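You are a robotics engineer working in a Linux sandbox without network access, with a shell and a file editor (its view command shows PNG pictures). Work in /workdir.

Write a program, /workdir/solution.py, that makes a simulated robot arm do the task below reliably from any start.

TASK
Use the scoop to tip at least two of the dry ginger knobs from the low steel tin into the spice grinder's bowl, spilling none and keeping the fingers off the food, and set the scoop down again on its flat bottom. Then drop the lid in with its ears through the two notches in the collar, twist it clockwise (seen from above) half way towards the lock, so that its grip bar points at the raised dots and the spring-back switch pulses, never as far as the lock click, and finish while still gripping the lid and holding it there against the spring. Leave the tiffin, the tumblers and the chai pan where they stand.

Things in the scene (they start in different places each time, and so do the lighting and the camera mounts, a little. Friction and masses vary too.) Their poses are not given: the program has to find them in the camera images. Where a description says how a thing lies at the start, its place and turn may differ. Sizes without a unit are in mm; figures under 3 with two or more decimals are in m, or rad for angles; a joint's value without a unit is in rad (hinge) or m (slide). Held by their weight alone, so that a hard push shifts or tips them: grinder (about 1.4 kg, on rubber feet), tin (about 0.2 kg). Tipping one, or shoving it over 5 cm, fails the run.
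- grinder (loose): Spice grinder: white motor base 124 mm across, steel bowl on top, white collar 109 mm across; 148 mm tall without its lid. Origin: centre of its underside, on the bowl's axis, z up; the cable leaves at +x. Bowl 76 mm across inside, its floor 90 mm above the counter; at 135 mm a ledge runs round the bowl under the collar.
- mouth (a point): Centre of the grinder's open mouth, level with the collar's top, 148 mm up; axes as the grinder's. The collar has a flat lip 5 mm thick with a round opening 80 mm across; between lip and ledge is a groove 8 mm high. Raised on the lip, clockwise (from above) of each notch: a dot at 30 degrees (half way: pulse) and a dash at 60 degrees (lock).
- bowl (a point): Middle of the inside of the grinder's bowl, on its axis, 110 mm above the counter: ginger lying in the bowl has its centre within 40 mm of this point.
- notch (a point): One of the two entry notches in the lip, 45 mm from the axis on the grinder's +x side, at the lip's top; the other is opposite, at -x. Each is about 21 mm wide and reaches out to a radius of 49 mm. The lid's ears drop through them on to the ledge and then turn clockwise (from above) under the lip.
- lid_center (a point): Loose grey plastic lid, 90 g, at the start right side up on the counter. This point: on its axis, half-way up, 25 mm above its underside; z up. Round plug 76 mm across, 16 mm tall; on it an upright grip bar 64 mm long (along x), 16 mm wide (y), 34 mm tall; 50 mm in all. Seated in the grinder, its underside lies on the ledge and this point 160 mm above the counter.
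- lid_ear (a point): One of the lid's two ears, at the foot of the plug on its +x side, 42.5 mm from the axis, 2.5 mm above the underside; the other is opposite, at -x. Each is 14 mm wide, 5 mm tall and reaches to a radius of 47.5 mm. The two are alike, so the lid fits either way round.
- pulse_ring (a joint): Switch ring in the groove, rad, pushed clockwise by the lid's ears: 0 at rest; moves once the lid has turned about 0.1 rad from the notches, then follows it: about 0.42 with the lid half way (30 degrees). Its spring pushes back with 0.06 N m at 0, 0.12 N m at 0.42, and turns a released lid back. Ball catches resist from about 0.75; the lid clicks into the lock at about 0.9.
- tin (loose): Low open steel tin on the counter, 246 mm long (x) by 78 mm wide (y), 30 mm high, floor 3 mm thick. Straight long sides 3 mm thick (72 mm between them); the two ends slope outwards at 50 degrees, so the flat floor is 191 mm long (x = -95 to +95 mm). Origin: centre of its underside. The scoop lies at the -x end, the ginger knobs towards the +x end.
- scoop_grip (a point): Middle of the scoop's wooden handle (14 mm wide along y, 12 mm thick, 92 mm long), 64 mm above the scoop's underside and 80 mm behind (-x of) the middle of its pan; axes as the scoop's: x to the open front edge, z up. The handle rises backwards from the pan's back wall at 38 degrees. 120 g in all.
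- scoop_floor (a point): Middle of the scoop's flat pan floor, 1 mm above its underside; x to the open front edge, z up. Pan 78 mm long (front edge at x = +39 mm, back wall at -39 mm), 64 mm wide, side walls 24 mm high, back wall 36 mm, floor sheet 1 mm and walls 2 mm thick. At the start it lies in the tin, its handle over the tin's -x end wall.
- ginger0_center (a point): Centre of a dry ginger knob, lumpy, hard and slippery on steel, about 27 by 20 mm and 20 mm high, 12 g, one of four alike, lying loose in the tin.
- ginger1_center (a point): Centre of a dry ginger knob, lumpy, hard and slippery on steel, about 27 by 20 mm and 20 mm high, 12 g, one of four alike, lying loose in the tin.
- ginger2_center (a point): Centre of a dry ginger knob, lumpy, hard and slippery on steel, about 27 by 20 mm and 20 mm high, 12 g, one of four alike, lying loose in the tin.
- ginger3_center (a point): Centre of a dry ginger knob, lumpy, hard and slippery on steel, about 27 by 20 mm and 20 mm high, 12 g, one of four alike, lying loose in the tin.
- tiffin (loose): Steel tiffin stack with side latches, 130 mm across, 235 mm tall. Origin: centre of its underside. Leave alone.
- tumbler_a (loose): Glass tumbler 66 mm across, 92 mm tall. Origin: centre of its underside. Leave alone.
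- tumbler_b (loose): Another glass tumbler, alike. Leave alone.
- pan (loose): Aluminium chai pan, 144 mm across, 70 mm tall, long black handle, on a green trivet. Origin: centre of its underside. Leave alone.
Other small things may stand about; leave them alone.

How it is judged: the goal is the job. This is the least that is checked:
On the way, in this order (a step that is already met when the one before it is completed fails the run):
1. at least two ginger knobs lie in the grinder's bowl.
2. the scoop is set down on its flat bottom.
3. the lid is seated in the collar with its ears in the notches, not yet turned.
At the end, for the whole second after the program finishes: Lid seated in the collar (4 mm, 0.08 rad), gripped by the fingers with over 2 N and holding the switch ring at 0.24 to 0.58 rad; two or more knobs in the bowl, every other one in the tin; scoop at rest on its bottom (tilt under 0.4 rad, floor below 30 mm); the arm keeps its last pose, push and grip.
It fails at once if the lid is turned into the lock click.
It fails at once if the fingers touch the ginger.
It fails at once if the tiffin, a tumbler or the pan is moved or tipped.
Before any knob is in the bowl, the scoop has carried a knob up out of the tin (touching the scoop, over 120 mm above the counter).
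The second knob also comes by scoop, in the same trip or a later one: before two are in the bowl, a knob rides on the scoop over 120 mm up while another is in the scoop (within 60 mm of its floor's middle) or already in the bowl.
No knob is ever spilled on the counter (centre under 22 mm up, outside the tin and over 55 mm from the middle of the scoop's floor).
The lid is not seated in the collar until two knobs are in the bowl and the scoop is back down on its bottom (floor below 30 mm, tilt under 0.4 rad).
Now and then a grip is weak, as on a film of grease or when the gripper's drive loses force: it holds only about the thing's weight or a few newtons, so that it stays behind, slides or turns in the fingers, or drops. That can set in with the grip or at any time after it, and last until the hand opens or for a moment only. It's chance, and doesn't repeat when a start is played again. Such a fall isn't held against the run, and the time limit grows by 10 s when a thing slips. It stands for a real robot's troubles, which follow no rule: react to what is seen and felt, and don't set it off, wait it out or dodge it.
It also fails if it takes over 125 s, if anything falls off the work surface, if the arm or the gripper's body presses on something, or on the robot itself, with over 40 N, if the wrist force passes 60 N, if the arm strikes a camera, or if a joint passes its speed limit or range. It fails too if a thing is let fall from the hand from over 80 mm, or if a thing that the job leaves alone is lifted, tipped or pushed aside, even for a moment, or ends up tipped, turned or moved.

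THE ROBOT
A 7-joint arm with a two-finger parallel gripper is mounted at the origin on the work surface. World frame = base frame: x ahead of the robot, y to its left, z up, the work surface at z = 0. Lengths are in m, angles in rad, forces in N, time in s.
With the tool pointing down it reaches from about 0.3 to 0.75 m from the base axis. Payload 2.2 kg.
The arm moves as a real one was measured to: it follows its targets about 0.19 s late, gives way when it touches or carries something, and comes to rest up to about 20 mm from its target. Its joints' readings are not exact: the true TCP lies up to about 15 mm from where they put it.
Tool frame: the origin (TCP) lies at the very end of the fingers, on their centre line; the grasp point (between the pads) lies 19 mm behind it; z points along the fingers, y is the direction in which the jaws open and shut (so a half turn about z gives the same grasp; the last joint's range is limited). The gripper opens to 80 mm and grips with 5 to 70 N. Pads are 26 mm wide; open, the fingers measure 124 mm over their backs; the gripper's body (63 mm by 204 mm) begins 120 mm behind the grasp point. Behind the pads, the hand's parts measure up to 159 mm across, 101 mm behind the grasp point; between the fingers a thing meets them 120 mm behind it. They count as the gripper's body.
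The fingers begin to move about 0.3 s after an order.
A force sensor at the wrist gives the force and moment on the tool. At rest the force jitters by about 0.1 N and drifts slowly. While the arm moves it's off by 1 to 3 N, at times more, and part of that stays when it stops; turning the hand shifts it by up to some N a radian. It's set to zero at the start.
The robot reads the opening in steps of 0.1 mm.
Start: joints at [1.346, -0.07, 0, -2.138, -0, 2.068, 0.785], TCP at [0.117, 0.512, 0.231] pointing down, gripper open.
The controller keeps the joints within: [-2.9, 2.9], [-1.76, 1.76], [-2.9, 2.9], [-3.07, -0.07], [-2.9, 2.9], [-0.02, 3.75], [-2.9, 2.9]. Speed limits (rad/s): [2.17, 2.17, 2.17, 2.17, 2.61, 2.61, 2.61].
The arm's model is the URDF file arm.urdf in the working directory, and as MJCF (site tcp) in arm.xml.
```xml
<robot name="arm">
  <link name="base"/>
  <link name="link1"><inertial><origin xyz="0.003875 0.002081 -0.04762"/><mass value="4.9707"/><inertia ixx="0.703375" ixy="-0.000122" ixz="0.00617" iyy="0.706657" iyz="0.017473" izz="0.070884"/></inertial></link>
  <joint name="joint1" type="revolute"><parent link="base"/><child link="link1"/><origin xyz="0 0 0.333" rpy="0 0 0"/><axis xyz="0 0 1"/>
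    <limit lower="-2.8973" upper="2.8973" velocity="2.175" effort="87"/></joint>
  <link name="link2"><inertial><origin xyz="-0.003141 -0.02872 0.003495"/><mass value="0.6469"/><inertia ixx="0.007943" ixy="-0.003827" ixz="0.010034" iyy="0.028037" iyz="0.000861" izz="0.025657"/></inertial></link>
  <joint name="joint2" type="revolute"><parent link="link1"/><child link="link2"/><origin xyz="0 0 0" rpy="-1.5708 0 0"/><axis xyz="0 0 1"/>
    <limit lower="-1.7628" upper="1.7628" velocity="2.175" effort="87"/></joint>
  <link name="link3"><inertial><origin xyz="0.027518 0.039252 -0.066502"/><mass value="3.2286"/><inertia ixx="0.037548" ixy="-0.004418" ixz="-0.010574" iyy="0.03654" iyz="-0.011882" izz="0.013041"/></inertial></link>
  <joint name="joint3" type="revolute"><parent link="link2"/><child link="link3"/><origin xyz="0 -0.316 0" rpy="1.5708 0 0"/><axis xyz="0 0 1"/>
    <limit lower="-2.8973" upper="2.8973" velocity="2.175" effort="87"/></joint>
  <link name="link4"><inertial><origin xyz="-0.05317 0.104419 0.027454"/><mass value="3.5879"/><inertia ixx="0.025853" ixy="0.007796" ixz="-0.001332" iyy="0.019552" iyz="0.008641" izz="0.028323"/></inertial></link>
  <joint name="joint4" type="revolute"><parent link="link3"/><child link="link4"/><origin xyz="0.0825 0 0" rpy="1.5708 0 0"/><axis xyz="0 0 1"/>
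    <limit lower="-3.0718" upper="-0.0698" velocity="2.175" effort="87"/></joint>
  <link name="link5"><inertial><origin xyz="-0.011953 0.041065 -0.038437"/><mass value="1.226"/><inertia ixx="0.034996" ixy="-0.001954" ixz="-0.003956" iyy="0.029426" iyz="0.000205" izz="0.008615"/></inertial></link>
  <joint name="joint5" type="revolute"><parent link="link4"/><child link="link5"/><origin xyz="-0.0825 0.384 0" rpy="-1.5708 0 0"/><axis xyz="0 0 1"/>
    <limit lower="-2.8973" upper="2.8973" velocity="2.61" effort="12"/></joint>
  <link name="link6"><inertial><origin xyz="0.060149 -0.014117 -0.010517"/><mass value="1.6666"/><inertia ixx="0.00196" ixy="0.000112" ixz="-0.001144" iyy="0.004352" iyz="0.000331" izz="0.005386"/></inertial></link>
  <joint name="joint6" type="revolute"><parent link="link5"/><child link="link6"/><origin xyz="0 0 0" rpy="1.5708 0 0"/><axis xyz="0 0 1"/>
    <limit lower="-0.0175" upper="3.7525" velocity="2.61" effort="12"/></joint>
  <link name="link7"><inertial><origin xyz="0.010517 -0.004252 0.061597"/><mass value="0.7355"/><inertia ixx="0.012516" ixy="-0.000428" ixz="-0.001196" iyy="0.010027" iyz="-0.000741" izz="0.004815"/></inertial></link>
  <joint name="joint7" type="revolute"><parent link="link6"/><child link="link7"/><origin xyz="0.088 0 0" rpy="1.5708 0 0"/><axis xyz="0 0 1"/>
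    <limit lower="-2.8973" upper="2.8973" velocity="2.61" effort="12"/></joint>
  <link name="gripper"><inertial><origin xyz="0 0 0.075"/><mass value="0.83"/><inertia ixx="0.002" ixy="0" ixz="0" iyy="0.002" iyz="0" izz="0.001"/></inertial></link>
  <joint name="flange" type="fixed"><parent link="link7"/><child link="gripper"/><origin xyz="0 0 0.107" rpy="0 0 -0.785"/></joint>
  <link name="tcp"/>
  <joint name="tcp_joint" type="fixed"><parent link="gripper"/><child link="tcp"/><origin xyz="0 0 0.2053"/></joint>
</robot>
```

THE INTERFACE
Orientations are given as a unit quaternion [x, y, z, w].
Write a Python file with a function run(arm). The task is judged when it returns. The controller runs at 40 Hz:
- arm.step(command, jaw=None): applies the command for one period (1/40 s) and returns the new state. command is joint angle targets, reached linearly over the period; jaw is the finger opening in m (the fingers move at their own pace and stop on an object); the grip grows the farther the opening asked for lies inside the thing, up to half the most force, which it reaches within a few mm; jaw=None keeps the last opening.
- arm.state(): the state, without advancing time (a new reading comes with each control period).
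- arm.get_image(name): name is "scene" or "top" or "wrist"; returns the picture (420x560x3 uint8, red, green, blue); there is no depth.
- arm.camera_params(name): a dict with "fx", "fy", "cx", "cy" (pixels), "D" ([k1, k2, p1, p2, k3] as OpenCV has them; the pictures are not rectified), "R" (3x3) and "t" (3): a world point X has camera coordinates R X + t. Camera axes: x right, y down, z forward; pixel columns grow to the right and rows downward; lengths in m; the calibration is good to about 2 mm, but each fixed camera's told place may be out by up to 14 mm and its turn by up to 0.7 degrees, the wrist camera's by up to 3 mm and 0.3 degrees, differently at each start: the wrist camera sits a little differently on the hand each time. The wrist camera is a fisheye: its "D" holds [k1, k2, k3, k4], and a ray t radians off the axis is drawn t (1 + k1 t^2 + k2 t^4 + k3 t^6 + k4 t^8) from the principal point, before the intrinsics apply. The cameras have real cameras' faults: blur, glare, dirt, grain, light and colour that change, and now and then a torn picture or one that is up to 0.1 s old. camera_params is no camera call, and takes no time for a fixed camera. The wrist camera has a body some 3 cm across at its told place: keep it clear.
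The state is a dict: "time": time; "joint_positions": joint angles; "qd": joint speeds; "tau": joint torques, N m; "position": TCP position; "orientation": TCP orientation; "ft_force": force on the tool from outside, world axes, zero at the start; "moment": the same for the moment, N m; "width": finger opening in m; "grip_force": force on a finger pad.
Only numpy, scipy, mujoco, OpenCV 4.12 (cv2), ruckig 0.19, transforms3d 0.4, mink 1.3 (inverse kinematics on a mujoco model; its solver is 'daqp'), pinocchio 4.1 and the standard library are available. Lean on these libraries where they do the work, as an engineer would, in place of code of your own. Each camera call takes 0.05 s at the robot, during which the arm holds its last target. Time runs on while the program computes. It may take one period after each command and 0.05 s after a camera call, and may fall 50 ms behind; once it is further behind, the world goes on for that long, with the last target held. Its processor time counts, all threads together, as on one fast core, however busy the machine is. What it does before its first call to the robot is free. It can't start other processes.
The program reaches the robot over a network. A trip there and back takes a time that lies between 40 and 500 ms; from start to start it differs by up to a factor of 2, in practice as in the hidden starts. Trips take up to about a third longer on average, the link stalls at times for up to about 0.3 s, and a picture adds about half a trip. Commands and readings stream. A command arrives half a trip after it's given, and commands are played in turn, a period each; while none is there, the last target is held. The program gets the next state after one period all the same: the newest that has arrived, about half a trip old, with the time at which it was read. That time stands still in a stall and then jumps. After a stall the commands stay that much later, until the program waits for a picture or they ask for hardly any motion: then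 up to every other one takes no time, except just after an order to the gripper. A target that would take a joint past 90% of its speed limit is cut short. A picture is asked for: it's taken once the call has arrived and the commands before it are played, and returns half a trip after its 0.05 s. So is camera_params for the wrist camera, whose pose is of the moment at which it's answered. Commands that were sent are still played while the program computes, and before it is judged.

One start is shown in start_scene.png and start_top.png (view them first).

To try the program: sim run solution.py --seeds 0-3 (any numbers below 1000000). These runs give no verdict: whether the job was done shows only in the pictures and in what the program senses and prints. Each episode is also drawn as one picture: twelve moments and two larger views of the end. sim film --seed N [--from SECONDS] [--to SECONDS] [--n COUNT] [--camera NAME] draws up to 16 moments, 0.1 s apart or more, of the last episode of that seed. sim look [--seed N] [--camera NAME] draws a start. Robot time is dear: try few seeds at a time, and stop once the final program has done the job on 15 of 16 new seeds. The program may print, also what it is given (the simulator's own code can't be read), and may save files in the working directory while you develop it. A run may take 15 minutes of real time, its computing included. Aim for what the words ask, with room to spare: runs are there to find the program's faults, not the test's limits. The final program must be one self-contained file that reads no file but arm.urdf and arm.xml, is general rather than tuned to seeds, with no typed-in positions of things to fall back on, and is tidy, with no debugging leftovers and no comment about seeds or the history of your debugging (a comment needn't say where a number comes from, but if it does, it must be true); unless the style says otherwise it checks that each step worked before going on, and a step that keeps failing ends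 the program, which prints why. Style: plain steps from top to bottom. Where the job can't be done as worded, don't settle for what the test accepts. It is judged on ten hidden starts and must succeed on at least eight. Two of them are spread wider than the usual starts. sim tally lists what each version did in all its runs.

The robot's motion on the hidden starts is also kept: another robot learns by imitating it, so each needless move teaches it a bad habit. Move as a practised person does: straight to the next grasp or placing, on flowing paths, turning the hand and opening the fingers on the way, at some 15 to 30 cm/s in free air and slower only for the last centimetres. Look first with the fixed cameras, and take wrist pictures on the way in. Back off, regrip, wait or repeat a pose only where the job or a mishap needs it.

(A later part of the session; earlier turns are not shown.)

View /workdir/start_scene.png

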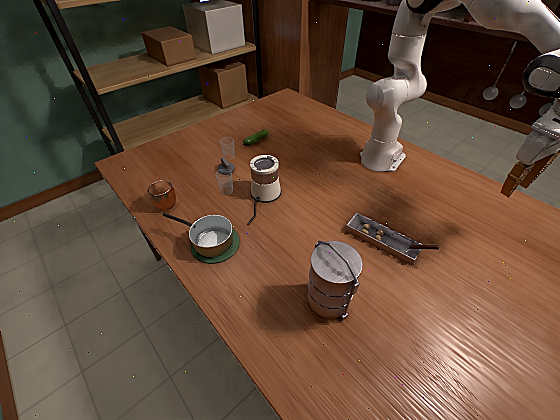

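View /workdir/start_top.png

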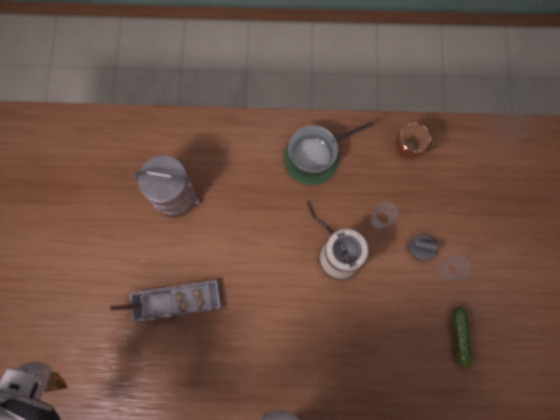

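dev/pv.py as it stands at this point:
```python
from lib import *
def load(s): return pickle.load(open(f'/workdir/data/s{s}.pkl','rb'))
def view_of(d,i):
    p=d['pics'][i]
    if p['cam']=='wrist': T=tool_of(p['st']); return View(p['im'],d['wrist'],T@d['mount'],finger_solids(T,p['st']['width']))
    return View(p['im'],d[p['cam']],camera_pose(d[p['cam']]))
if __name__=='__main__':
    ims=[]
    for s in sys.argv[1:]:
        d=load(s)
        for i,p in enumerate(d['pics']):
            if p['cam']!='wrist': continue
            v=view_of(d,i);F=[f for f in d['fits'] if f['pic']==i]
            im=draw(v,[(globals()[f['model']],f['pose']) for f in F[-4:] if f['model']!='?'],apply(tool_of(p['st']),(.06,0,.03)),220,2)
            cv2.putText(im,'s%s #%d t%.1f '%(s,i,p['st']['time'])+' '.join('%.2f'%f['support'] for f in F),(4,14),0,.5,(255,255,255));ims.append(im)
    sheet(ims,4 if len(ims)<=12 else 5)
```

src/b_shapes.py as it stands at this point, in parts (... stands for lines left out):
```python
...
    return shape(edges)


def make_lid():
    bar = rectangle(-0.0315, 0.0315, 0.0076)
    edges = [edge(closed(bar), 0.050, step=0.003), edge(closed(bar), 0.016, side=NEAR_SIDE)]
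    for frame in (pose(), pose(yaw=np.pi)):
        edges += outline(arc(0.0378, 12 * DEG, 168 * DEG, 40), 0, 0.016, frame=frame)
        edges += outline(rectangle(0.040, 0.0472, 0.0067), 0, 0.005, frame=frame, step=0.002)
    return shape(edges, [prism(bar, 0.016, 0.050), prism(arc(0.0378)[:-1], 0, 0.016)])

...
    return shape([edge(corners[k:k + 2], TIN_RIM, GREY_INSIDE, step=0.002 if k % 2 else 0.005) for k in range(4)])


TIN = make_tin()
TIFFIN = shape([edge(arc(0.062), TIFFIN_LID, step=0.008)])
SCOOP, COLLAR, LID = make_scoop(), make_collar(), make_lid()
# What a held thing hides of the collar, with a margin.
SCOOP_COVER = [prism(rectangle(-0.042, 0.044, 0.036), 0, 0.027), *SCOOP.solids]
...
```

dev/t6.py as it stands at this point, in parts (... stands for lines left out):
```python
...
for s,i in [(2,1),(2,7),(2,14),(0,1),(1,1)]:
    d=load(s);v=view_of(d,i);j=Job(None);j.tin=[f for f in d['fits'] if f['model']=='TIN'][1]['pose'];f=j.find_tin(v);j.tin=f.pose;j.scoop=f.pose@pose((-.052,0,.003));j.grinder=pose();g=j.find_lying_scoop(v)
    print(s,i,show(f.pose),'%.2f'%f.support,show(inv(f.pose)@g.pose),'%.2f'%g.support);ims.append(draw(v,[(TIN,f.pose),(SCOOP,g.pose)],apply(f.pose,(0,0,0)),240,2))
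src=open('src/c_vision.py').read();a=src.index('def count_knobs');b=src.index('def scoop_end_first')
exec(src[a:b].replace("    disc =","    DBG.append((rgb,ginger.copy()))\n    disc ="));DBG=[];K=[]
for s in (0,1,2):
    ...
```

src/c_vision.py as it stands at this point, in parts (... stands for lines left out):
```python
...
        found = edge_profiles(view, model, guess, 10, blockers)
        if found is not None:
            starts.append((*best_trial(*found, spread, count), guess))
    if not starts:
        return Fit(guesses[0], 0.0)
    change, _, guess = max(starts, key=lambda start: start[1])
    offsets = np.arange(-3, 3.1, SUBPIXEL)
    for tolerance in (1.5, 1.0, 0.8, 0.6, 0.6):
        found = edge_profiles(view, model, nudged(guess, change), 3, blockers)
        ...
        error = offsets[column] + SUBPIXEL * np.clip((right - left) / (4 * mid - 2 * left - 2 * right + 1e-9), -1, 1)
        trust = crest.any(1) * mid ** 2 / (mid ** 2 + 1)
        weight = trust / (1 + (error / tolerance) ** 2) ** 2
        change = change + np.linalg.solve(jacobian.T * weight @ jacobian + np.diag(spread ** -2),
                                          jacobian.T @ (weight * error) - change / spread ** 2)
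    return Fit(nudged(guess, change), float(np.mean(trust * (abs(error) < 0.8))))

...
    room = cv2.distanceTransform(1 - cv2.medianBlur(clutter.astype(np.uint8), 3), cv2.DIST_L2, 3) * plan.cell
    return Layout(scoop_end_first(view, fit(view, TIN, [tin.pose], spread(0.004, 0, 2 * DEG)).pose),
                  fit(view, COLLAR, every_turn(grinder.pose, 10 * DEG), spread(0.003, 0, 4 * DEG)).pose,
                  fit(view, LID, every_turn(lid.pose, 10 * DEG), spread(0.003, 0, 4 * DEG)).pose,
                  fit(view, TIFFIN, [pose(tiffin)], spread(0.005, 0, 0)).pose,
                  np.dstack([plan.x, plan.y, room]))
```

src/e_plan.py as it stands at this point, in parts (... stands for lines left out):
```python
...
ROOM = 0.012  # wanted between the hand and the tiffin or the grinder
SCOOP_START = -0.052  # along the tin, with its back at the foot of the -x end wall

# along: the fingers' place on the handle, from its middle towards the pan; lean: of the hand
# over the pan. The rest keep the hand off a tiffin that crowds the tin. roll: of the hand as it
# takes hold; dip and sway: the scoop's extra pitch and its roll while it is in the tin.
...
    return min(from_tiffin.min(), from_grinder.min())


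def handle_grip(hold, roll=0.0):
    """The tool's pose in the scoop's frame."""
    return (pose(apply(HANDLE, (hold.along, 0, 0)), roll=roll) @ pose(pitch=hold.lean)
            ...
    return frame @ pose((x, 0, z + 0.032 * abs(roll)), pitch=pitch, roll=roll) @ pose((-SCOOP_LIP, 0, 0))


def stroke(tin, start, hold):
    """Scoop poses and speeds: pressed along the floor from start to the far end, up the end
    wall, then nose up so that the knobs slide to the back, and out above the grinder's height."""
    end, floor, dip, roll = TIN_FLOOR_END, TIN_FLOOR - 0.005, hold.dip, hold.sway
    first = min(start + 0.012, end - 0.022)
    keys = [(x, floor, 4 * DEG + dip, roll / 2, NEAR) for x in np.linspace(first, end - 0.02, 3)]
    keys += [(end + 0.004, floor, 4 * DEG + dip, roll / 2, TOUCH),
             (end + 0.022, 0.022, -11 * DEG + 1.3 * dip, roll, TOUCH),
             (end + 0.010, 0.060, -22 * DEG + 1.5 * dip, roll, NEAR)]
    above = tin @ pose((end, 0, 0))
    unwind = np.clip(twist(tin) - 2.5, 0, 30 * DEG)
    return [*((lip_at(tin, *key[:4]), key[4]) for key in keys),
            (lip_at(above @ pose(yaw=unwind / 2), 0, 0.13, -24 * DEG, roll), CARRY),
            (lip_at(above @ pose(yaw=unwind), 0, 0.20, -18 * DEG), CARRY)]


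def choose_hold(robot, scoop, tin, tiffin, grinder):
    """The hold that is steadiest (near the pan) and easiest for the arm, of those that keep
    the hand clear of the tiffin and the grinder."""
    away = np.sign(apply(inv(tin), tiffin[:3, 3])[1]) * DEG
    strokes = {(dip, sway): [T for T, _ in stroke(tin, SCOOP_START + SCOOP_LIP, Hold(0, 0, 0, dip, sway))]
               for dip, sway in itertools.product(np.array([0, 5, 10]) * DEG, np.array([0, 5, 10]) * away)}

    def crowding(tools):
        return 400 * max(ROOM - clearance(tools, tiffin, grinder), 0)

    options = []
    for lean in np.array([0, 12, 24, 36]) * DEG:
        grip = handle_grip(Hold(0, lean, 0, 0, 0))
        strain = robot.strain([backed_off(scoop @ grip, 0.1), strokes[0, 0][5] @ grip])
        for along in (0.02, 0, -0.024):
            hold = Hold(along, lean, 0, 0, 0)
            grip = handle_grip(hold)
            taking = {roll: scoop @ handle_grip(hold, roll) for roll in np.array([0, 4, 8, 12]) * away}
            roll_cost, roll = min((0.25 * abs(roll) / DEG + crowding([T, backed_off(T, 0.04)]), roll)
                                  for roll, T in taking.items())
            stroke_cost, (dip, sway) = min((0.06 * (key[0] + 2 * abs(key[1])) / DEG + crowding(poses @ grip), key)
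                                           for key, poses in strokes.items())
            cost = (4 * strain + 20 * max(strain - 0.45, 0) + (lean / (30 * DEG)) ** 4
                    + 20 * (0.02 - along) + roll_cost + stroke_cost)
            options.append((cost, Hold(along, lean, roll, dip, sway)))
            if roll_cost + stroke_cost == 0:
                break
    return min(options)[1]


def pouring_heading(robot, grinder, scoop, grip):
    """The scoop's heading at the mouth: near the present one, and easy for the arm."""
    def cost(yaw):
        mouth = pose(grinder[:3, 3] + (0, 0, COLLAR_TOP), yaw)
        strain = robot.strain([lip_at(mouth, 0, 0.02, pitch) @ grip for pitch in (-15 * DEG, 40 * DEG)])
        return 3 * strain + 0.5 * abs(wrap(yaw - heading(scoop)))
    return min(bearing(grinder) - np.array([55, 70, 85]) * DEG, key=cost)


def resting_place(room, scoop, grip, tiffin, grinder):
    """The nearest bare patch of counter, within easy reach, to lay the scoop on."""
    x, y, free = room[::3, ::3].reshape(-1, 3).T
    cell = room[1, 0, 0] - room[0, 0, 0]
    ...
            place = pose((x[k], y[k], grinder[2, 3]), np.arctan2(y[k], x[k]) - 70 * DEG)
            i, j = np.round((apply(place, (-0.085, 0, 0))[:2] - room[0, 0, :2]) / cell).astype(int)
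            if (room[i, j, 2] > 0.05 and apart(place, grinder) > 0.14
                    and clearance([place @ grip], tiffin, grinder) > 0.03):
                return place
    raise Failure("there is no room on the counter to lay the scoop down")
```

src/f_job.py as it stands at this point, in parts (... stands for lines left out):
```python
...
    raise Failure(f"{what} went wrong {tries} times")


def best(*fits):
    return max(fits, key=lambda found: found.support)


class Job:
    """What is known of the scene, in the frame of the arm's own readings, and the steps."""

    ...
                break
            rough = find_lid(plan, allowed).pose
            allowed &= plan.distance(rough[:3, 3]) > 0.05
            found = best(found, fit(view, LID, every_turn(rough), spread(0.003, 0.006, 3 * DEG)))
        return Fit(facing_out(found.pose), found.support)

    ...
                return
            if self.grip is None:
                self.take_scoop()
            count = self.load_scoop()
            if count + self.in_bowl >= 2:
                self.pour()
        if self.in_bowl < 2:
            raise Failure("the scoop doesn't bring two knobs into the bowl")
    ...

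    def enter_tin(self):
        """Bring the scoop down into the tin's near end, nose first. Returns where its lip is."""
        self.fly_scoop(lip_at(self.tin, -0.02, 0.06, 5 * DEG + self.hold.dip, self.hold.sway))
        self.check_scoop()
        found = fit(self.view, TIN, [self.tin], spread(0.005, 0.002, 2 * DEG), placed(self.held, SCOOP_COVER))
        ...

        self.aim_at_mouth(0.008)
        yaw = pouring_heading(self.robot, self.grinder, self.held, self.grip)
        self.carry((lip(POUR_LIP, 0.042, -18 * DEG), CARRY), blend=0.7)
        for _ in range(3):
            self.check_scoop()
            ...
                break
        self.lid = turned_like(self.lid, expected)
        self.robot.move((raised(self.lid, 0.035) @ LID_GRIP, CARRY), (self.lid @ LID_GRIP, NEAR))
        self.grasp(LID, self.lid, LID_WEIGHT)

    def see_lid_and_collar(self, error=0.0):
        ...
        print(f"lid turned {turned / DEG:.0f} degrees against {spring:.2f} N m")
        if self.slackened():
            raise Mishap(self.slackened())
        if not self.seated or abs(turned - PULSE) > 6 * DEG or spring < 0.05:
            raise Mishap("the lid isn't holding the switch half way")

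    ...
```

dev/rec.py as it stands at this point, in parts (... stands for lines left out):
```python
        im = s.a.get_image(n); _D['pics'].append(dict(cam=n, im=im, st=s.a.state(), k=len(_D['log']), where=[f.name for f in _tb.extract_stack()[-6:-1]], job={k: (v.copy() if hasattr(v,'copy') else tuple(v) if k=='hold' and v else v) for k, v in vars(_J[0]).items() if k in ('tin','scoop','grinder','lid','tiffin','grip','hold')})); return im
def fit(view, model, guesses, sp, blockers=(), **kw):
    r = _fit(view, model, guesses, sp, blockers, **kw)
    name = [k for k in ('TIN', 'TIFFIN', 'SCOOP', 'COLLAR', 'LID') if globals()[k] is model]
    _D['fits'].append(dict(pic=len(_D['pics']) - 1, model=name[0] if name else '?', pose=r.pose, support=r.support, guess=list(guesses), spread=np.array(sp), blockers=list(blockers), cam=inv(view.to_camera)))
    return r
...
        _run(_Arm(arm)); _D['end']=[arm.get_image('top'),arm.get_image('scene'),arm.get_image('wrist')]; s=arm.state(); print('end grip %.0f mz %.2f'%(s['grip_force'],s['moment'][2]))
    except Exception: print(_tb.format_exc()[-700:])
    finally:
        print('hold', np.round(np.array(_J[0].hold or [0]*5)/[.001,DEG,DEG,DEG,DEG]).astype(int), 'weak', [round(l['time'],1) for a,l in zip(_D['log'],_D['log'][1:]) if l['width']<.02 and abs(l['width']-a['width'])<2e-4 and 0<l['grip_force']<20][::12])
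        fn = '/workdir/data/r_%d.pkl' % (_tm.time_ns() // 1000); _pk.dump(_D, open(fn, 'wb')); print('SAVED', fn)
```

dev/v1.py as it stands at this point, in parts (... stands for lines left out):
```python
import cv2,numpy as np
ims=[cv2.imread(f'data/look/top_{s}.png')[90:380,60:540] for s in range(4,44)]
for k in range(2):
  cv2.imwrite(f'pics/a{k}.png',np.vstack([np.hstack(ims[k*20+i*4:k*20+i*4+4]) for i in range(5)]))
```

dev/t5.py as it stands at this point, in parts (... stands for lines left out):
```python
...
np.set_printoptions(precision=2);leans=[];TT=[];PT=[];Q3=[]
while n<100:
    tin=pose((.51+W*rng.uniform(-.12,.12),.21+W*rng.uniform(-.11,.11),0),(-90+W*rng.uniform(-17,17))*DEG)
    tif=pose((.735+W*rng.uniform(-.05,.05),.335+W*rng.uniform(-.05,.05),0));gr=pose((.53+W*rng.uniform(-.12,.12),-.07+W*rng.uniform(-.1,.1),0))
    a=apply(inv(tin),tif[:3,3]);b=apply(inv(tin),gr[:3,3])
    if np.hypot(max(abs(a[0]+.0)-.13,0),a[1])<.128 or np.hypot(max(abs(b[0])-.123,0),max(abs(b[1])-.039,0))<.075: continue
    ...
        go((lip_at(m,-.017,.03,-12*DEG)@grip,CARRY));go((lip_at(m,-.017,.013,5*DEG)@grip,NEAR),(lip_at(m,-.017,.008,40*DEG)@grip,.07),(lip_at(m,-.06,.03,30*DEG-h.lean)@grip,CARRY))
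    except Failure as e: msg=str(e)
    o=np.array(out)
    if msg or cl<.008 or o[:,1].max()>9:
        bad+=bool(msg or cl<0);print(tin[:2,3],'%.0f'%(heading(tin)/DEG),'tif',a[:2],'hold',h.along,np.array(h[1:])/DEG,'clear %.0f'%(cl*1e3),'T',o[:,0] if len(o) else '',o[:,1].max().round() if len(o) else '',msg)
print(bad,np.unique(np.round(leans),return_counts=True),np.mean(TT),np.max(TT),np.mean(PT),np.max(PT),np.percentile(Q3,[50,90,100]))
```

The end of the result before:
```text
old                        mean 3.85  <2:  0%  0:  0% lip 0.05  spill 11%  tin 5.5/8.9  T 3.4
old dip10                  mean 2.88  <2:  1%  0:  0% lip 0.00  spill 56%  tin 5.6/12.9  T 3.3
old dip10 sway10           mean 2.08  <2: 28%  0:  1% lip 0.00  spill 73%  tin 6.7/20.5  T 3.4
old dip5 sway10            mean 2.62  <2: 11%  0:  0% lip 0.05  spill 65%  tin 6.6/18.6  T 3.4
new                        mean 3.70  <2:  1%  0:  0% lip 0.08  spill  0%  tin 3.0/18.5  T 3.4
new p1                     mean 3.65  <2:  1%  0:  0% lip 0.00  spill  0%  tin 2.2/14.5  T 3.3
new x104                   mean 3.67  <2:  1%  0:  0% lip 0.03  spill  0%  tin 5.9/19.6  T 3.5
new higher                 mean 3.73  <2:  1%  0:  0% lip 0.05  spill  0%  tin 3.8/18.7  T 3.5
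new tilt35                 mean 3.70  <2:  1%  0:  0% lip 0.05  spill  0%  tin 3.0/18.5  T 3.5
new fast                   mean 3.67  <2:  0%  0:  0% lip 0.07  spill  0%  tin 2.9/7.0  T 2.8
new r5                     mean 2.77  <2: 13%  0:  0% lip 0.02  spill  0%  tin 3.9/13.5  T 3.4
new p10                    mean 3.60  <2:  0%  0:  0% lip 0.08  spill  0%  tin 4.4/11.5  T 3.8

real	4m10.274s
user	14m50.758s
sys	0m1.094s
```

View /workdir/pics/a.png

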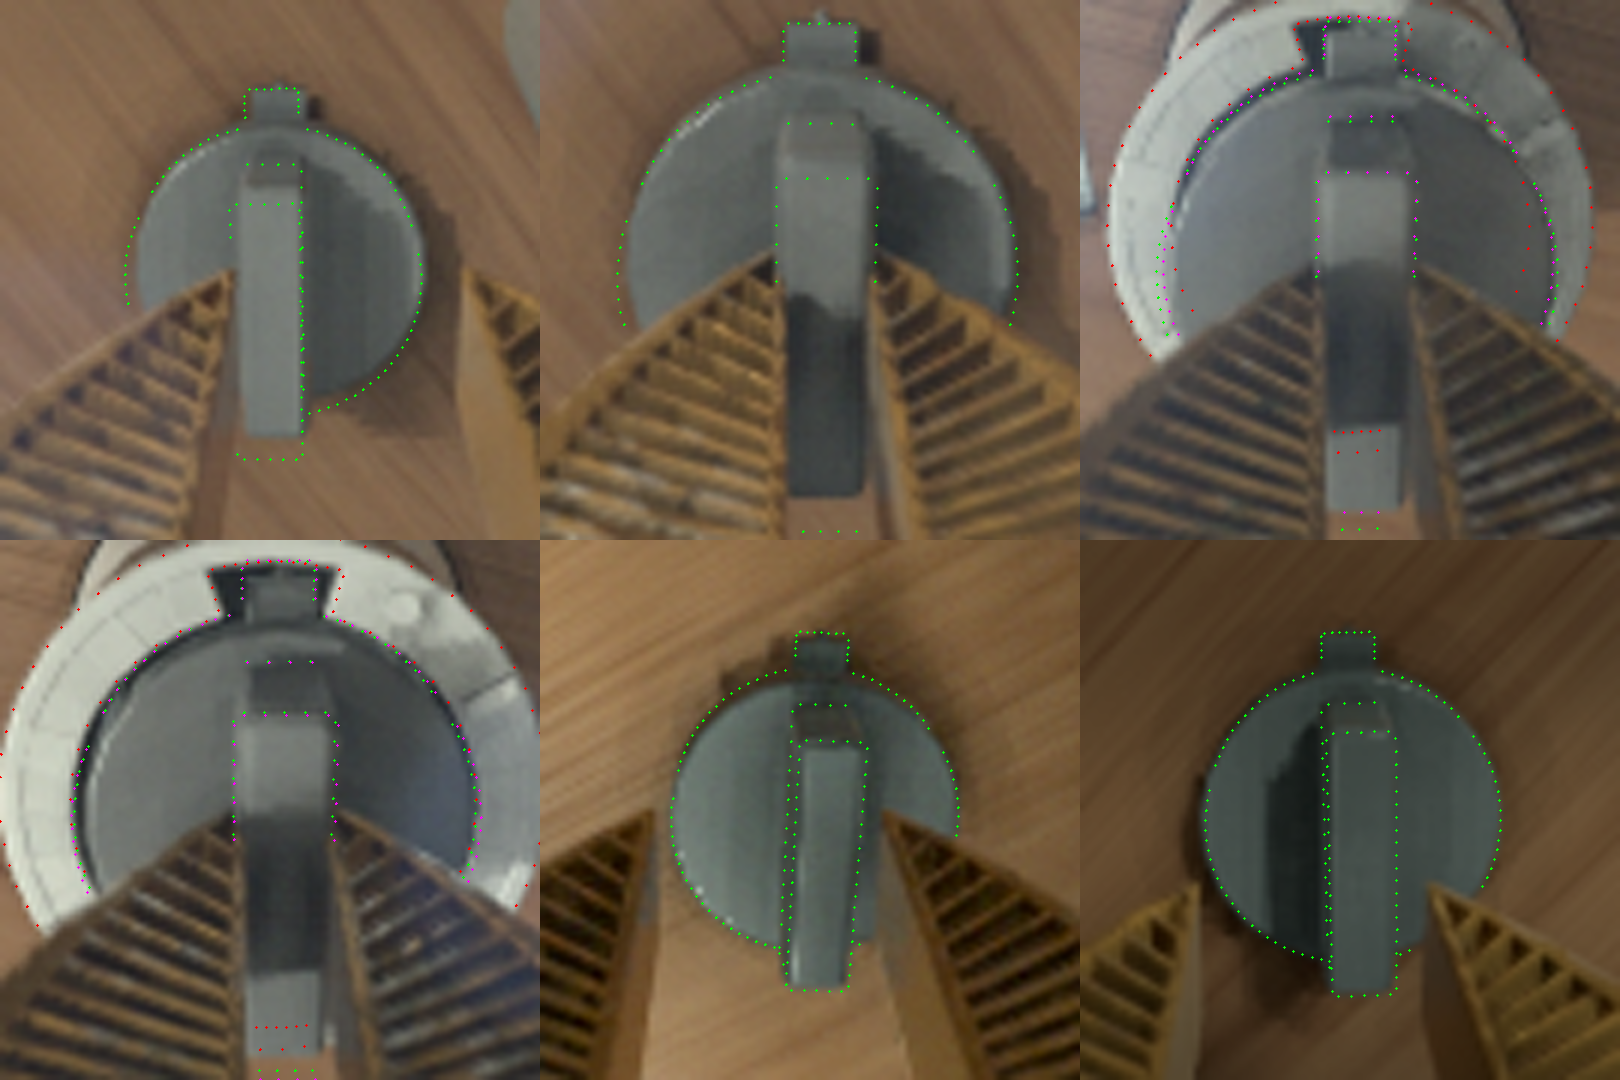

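```bash
cd /workdir; python - <<'E'
s=open('src/b_shapes.py').read()
s=s.replace("def make_lid():","def make_lid(look):").replace("0, 0.016, frame=frame)","0, 0.016, look=look, frame=frame)").replace("0, 0.005, frame=frame, step=0.002)","0, 0.005, look=look, frame=frame, step=0.002)")
s=s.replace("edges = [edge(closed(bar), 0.050, step=0.003), edge(closed(bar), 0.016, side=NEAR_SIDE)]","edges = [edge(closed(bar)[k:k + 2], 0.050, step=0.0015 if k % 2 else 0.003) for k in range(4)]\n    edges.append(edge(closed(bar), 0.016, side=NEAR_SIDE))")
s=s.replace('''TIN = make_tin()
TIFFIN = shape([edge(arc(0.062), TIFFIN_LID, step=0.008)])
SCOOP, COLLAR, LID = make_scoop(), make_collar(), make_lid()''','''def make_tiffin():
    """Its lid, and the carrying handle that arches over it along x."""
    edges = [edge(arc(0.063), TIFFIN_LID, step=0.008), edge(closed(rectangle(-0.030, 0.030, 0.005)), 0.232)]
    for yaw in (0, np.pi):
        leg = pose(yaw=yaw) @ pose((0.030, 0, 0.232), pitch=35 * DEG)
        edges.append(edge(closed(rectangle(0, 0.046, 0.005)), 0, frame=leg))
    return shape(edges)


TIN, TIFFIN, SCOOP, COLLAR = make_tin(), make_tiffin(), make_scoop(), make_collar()
LID_ON_WOOD, LID = make_lid(GREY_INSIDE), make_lid(ANY)''')
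open('src/b_shapes.py','w').write(s)

s=open('src/c_vision.py').read()
s=s.replace("fit(view, LID, every_turn(lid.pose","fit(view, LID_ON_WOOD, every_turn(lid.pose").replace("[pose(tiffin)], spread(0.005, 0, 0))","every_turn(pose(tiffin), 10 * DEG), spread(0.005, 0, 4 * DEG))")
a=s.index("    if not starts:");b=s.index("    offsets = np.arange(-3, 3.1")
s=s[:a]+'''    starts.sort(key=lambda start: -start[1])
    fits = [refine(view, model, guess, change, spread, blockers) for change, _, guess in starts[:3]]
    return best(Fit(guesses[0], 0.0), *fits)


def best(*fits):
    return max(fits, key=lambda found: found.support)


def refine(view, model, guess, change, spread, blockers):
    """Robust least squares on the distances to the nearest crests, with the guess as a prior."""
'''+s[b:]
s=s.replace('''        change = change + np.linalg.solve(jacobian.T * weight @ jacobian + np.diag(spread ** -2),
                                          jacobian.T @ (weight * error) - change / spread ** 2)''','''        change = change + np.linalg.solve(jacobian.T * weight @ jacobian + np.diag(spread ** -2),
                                          jacobian.T @ (weight * error) - change / spread ** 2)''')
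open('src/c_vision.py','w').write(s)

s=open('src/e_plan.py').read()
a=s.index("# along: the fingers'");b=s.index("def handle_grip")
s=s[:a]+'''# along: the fingers' place on the handle, from its middle towards the pan; lean: of the hand over
# the pan. The rest keep the hand off a tiffin that crowds the tin. roll: of the hand as it takes hold;
# dip and sway: the scoop's extra pitch and its roll early in the stroke; late_sway: its roll at the end.
Hold = namedtuple("Hold", "along lean roll dip sway late_sway", defaults=(0, 0, 0, 0))


def clearance(tools, tiffin, grinder, any_way_round=False):
    """The least distance of the hand, at any of the poses, from the tiffin and the grinder."""
    points = np.einsum("nij,pj->npi", np.asarray(tools)[:, :3, :3], HAND) + np.asarray(tools)[:, None, :3, 3]
    x, y, z = apply(inv(tiffin), points.reshape(-1, 3)).T
    r = np.hypot(x, y)
    stack = np.maximum(r - 0.065, z - TIFFIN_LID - 0.003)
    handle = np.maximum.reduce([r - 0.078, z - 0.235, 0.6 * (r - 0.032) + 0.8 * (z - 0.235),
                                np.where(any_way_round, -1, abs(y) - 0.012 - 0.15 * r)])
    x, y, z = apply(inv(grinder), points.reshape(-1, 3)).T
    return min(stack.min(), handle.min(), np.maximum(np.hypot(x, y) - 0.062, z - 0.15).min())


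'''+s[b:]
a=s.index("def stroke");b=s.index("def pouring_heading")
s=s[:a]+'''def stroke(tin, start, hold):
    """Scoop poses and speeds: pressed along the floor from start until the end wall has pushed the knobs
    on; nose up at the wall's foot and back over the tin, so that each knob either slides to the back
    of the pan or drops into the tin; then up above the grinder's height."""
    end, floor, late = TIN_FLOOR_END, TIN_FLOOR - 0.005, hold.late_sway
    keys = [(x, floor, 3 * DEG + hold.dip, hold.sway, NEAR)
            for x in (start + 0.010, 0.022, 0.045) if start + 0.010 <= x < end - 0.025]
    keys += [(max(end - 0.017, start), floor, 3 * DEG + hold.dip / 2, late, NEAR),
             (end + 0.005, floor, 3 * DEG, late, 0.07),
             (end + 0.012, 0.011, -7 * DEG, late, TOUCH),
             (end + 0.003, 0.036, -21 * DEG, late, NEAR),
             (end - 0.010, 0.075, -26 * DEG, late, 0.15)]
    above = tin @ pose((end - 0.015, 0, 0))
    unwind = np.clip(twist(tin) - 2.5, 0, 30 * DEG)
    return [*((lip_at(tin, *key[:4]), key[4]) for key in keys),
            (lip_at(above @ pose(yaw=unwind / 2), 0, 0.14, -24 * DEG, late), CARRY),
            (lip_at(above @ pose(yaw=unwind), 0, 0.20, -20 * DEG), CARRY)]


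def choose_hold(robot, scoop, tin, tiffin, grinder):
    """The hold that is steadiest (near the pan) and easiest for the arm, of those that keep
    the hand clear of the tiffin and the grinder."""
    def crowding(tools):
        return (500 * max(ROOM - clearance(tools, tiffin, grinder), 0)
                + 25 * max(ROOM - clearance(tools, tiffin, grinder, any_way_round=True), 0))

    def cheapest(options):
        """The option, given as (own cost, choice, tool poses) by rising cost, that costs least with its crowding."""
        found = (np.inf, None)
        for cost, choice, tools in options:
            if cost < found[0]:
                found = min(found, (cost + crowding(tools), choice))
        return found

    away = np.sign(apply(inv(tin), tiffin[:3, 3])[1]) * DEG
    strokes = sorted(
        ((0.04 * dip + 0.08 * sway + 0.4 * late, (dip * DEG, sway * away, late * away))
         for dip, sway, late in itertools.product((0, 6, 12), (0, 5, 10), (0, 4, 8)) if late <= sway))
    strokes = [(cost, style, np.array([T for T, _ in stroke(tin, SCOOP_START + SCOOP_LIP, Hold(0, 0, 0, *style))]))
               for cost, style in strokes]
    found = (np.inf, None)
    for lean in np.array([24, 12, 0, 34, 44]) * DEG:
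        grip = handle_grip(Hold(0, lean))
        strain = robot.strain([backed_off(scoop @ grip, 0.1), strokes[0][2][-3] @ grip])
        for along in (0.02, 0, -0.024):
            cost = 4 * strain + 20 * max(strain - 0.45, 0) + (lean / (30 * DEG)) ** 3 + 20 * (0.02 - along)
            if cost >= found[0]:
                break
            hold = Hold(along, lean)
            taking = {roll: scoop @ handle_grip(hold, roll * away) for roll in (0, 4, 8, 12)}
            roll_cost, roll = cheapest((0.15 * roll, roll * away, [T, backed_off(T, 0.04)]) for roll, T in taking.items())
            stroke_cost, style = cheapest((cost, style, poses @ handle_grip(hold)) for cost, style, poses in strokes)
            found = min(found, (cost + roll_cost + stroke_cost, Hold(along, lean, roll, *style)))
    return found[1]


'''+s[b:]
s=s.replace("clearance([place @ grip], tiffin, grinder) > 0.03","clearance([place @ grip], tiffin, grinder, any_way_round=True) > 0.03")
open('src/e_plan.py','w').write(s)

s=open('src/f_job.py').read()
s=s.replace('''def best(*fits):
    return max(fits, key=lambda found: found.support)


''','')
s=s.replace("fit(view, LID, every_turn(rough), spread(0.003, 0.006, 3 * DEG))","fit(view, LID_ON_WOOD, every_turn(rough), spread(0.003, 0.005, 3 * DEG))")
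s=s.replace("self.grasp(LID, self.lid, LID_WEIGHT)","self.grasp(LID_ON_WOOD if self.lid[2, 3] < self.counter + 0.1 else LID, self.lid, LID_WEIGHT)")
s=s.replace('''            count = self.load_scoop()
            if count + self.in_bowl >= 2:
''','''            if self.load_scoop():
''')
s=s.replace("5 * DEG + self.hold.dip, self.hold.sway))","5 * DEG, self.hold.sway))").replace("spring < 0.05","spring < 0.08")
s=s.replace("(lip(POUR_LIP, 0.042, -18 * DEG), CARRY)","(lip(POUR_LIP, 0.044, -20 * DEG), CARRY)")
open('src/f_job.py','w').write(s)
s=open('dev/rec.py').read()
s=s.replace("'COLLAR', 'LID')","'COLLAR', 'LID', 'LID_ON_WOOD')").replace("[0]*5)/[.001,DEG,DEG,DEG,DEG]","[0]*6)/[.001,DEG,DEG,DEG,DEG,DEG]")
open('dev/rec.py','w').write(s)
E
sed -i "s/tif=pose((.735+W\*rng.uniform(-.05,.05),.335+W\*rng.uniform(-.05,.05),0))/tif=pose((.735+W*rng.uniform(-.05,.05),.335+W*rng.uniform(-.05,.05),0),rng.uniform(0,3.14))/; s/if msg or cl<.008/if msg or cl<.008 or h.late_sway or h.roll/" dev/t5.py; python dev/t5.py 1;python dev/t5.py 1.3
cat > dev/t8.py <<'E'
from pv import *
P=pickle.load(open(sorted(glob.glob('data/p0*'))[0],'rb'))['top_p'];ims=[]
for s in range(4,44):
    im=cv2.imread(f'data/look/top_{s}.png');v=View(im[...,::-1].copy(),P,camera_pose(P));L=survey(v)
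    ims.append(draw(v,[(TIFFIN,L.tiffin)],apply(L.tiffin,(0,0,.2)),70,3))
for s in (9,12,13,33,37):
    d=load(s)
    for i,p in enumerate(d['pics']):
        if 'take_lid' in p['where'] and 'see' in p['where']:
            j=Job(None);vars(j).update(p['job']);v=view_of(d,i);f=j.find_lying_lid(v);old=[f for f in d['fits'] if f['pic']==i][-1]
            print(s,show(f.pose),'%.2f'%f.support,'old',show(old['pose']),'%.2f'%old['support'],'tin z %.1f gr z %.1f'%(j.tin[2,3]*1e3,j.grinder[2,3]*1e3));ims.append(draw(v,[(LID,f.pose)],apply(f.pose,(0,0,.02)),70,3))
sheet(ims,9)
E
python dev/t8.py
```

View /workdir/pics/a.png

```text
[0.52 0.31] -79 tif [-0.03  0.17] hold -0.024 [12.  0.  0.  5.  4.] clear 7 T [1.88 1.18 3.42 2.3  2.65] 8.0 
[0.59 0.24] -74 tif [-0.06  0.16] hold 0.02 [34. 12.  0. 10.  4.] clear 7 T [2.2  1.18 3.42 1.95 2.48] 7.0 
[0.6  0.21] -95 tif [-0.12  0.17] hold 0 [24.  8.  0.  5.  4.] clear 13 T [2.3  1.18 3.42 1.2  2.52] 6.0 
[0.57 0.2 ] -87 tif [-0.15  0.14] hold 0.02 [34.  4.  0.  0.  0.] clear 13 T [2.27 1.18 3.4  1.27 2.5 ] 8.0 
[0.58 0.22] -99 tif [-0.09  0.15] hold 0.02 [34. 12.  6.  5.  4.] clear 10 T [2.27 1.18 3.5  1.4  2.48] 7.0 
[0.59 0.28] -94 tif [-0.1   0.13] hold 0.02 [44. 12.  6.  0.  0.] clear 4 T [2.27 1.18 3.58 1.57 2.58] 7.0 
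[0.56 0.3 ] -79 tif [-0.03  0.16] hold -0.024 [ 0.  0.  0. 10.  8.] clear 11 T [1.95 1.15 3.5  2.1  2.48] 6.0 
[0.58 0.3 ] -86 tif [-0.03  0.15] hold -0.024 [ 0.  0.  0. 10.  8.] clear 11 T [2.05 1.15 3.52 2.25 2.48] 7.0 
[0.39 0.21] -101 tif [-0.24  0.35] hold 0.02 [34.  0.  0.  0.  0.] clear 136 T [1.93 1.18] 6.0 the arm can't make its way to [0.34 0.24 0.2 ]
[0.54 0.3 ] -101 tif [-0.03  0.16] hold -0.024 [12.  0.  0. 10.  8.] clear 8 T [2.1  1.15 3.58 2.25 2.62] 8.0 
[0.57 0.28] -87 tif [-0.01  0.13] hold -0.024 [ 0.  0.  0. 10.  8.] clear 11 T [2.05 1.15 3.52 1.85 2.48] 5.0 
[0.6 0.2] -81 tif [-0.13  0.15] hold 0.02 [34.  8.  0.  0.  0.] clear 11 T [2.33 1.18 3.45 1.65 2.5 ] 7.0 
[0.41 0.24] -83 tif [-0.02  0.32] hold 0.02 [24.  0.  0.  0.  0.] clear 28 T [1.77 1.18 3.48 1.3  2.4 ] 9.0 
[0.6  0.29] -88 tif [-0.03  0.15] hold -0.024 [ 0.  0.  0. 10.  8.] clear 10 T [2.17 1.15 3.55 1.62 2.48] 6.0 
[0.57 0.27] -88 tif [-0.05  0.13] hold -0.024 [ 0.  4.  0. 10.  8.] clear 3 T [2.08 1.15 3.48 1.65 2.48] 6.0 
1 (array([ 0., 12., 24., 34., 44.]), array([ 5,  4, 44, 42,  5])) 0.06939771991 0.35484677399999853 0.009175582257545275 0.023545252999999988 [0.19 0.41 1.19]
[0.52 0.33] -76 tif [-0.01  0.15] hold -0.024 [ 0.  0.  0. 10.  8.] clear 13 T [1.95 1.15 3.5  2.52 2.48] 7.0 
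[0.49 0.29] -102 tif [-0.06  0.17] hold 0.02 [34.  8.  0.  5.  4.] clear 13 T [2.   1.18 3.55 1.82 2.5 ] 8.0 
[0.61 0.25] -70 tif [-0.05  0.14] hold -0.024 [ 0.  4.  0. 10.  8.] clear 5 T [2.05 1.15 3.45 2.1  2.48] 5.0 
[0.38 0.25] -100 tif [-0.2   0.35] hold 0.02 [34.  0.  0.  0.  0.] clear 205 T [1.93 1.18] 6.0 the arm can't make its way to [0.32 0.29 0.2 ]
[0.63 0.21] -97 tif [-0.12  0.16] hold 0 [24. 12.  0. 10.  8.] clear 11 T [2.38 1.18 3.45 1.1  2.52] 6.0 
[0.37 0.31] -95 tif [-0.12  0.33] hold 0.02 [34.  0.  0.  0.  0.] clear 154 T [1.9  1.18] 6.0 the arm can't make its way to [0.32 0.33 0.2 ]
[0.6  0.23] -102 tif [-0.07  0.13] hold -0.024 [24. 12.  0. 10.  8.] clear -2 T [2.3  1.18 3.52 1.4  2.8 ] 6.0 
[0.57 0.33] -76 tif [-0.01  0.13] hold -0.024 [ 0.  0.  0. 10.  8.] clear 0 T [1.95 1.15 3.52 2.3  2.48] 6.0 
[0.57 0.23] -80 tif [-0.06  0.18] hold 0.02 [34.  4.  0.  5.  0.] clear 7 T [2.2  1.18 3.4  1.65 2.48] 8.0 
[0.36 0.21] -104 tif [-0.28  0.38] hold 0.02 [34.  0.  0.  0.  0.] clear 70 T [1.95 1.18 3.83 1.98 2.48] 11.0 
[0.55 0.32] -105 tif [0.   0.14] hold -0.024 [12.  0.  6. 10.  8.] clear 4 T [2.2  1.15 3.6  2.5  2.62] 8.0 
[0.39 0.24] -100 tif [-0.11  0.31] hold 0.02 [34.  0.  0.  0.  0.] clear 136 T [1.93 1.18] 6.0 the arm can't make its way to [0.34 0.28 0.2 ]
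[0.59 0.31] -106 tif [-0.07  0.16] hold 0.02 [44.  8.  6.  0.  0.] clear 13 T [2.33 1.18 3.58 1.52 2.55] 7.0 
[0.63 0.32] -88 tif [-0.    0.13] hold -0.024 [12.  0.  0. 10.  8.] clear -6 T [2.25 1.18 3.55 1.68 2.62] 6.0 
[0.59 0.22] -76 tif [-0.03  0.17] hold 0 [12.  0.  0.  5.  4.] clear 15 T [2.15 1.18 3.4  1.7  2.4 ] 6.0 
[0.57 0.34] -84 tif [0.01 0.13] hold -0.024 [12.  0.  0. 10.  8.] clear -3 T [2.02 1.18 3.52 2.33 2.65] 8.0 
[0.56 0.33] -82 tif [-0.03  0.17] hold 0 [34. 12.  6.  5.  4.] clear 6 T [2.   1.18 3.48 2.7  2.65] 6.0 
6 (array([ 0., 12., 24., 34., 44.]), array([ 3, 14, 37, 38,  8])) 0.06465243512000002 0.2606801289999998 0.008693293545824833 0.017386074999999224 [0.18 0.4  1.38]
9 [ 497.6 -290.5    7.2] [53.  0. -0.] 0.68 old [ 496.3 -290.5   13.6] [55.1 -0.  -0. ] 0.61 tin z 11.8 gr z 7.2
12 [ 570.5 -249.     5.9] [-45.1   0.    0. ] 0.74 old [ 569.7 -248.7    4.5] [-44.3   0.    0. ] 0.71 tin z 8.2 gr z 7.5
13 [ 606.  -278.1    6.4] [-50.4  -0.    0. ] 0.70 old [ 605.9 -277.9    5. ] [-49.6  -0.    0. ] 0.67 tin z 8.9 gr z 9.4
33 [ 434.2 -328.4    3.5] [-31.2  -0.    0. ] 0.63 old [ 434.8 -328.5    2.8] [-30.9  -0.    0. ] 0.58 tin z 9.3 gr z 4.2
37 [ 504.3 -403.     2.7] [-100.1    0.    -0. ] 0.79 old [ 504.3 -402.3    0.8] [79.6  0.   0. ] 0.78 tin z 6.1 gr z 7.2
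```

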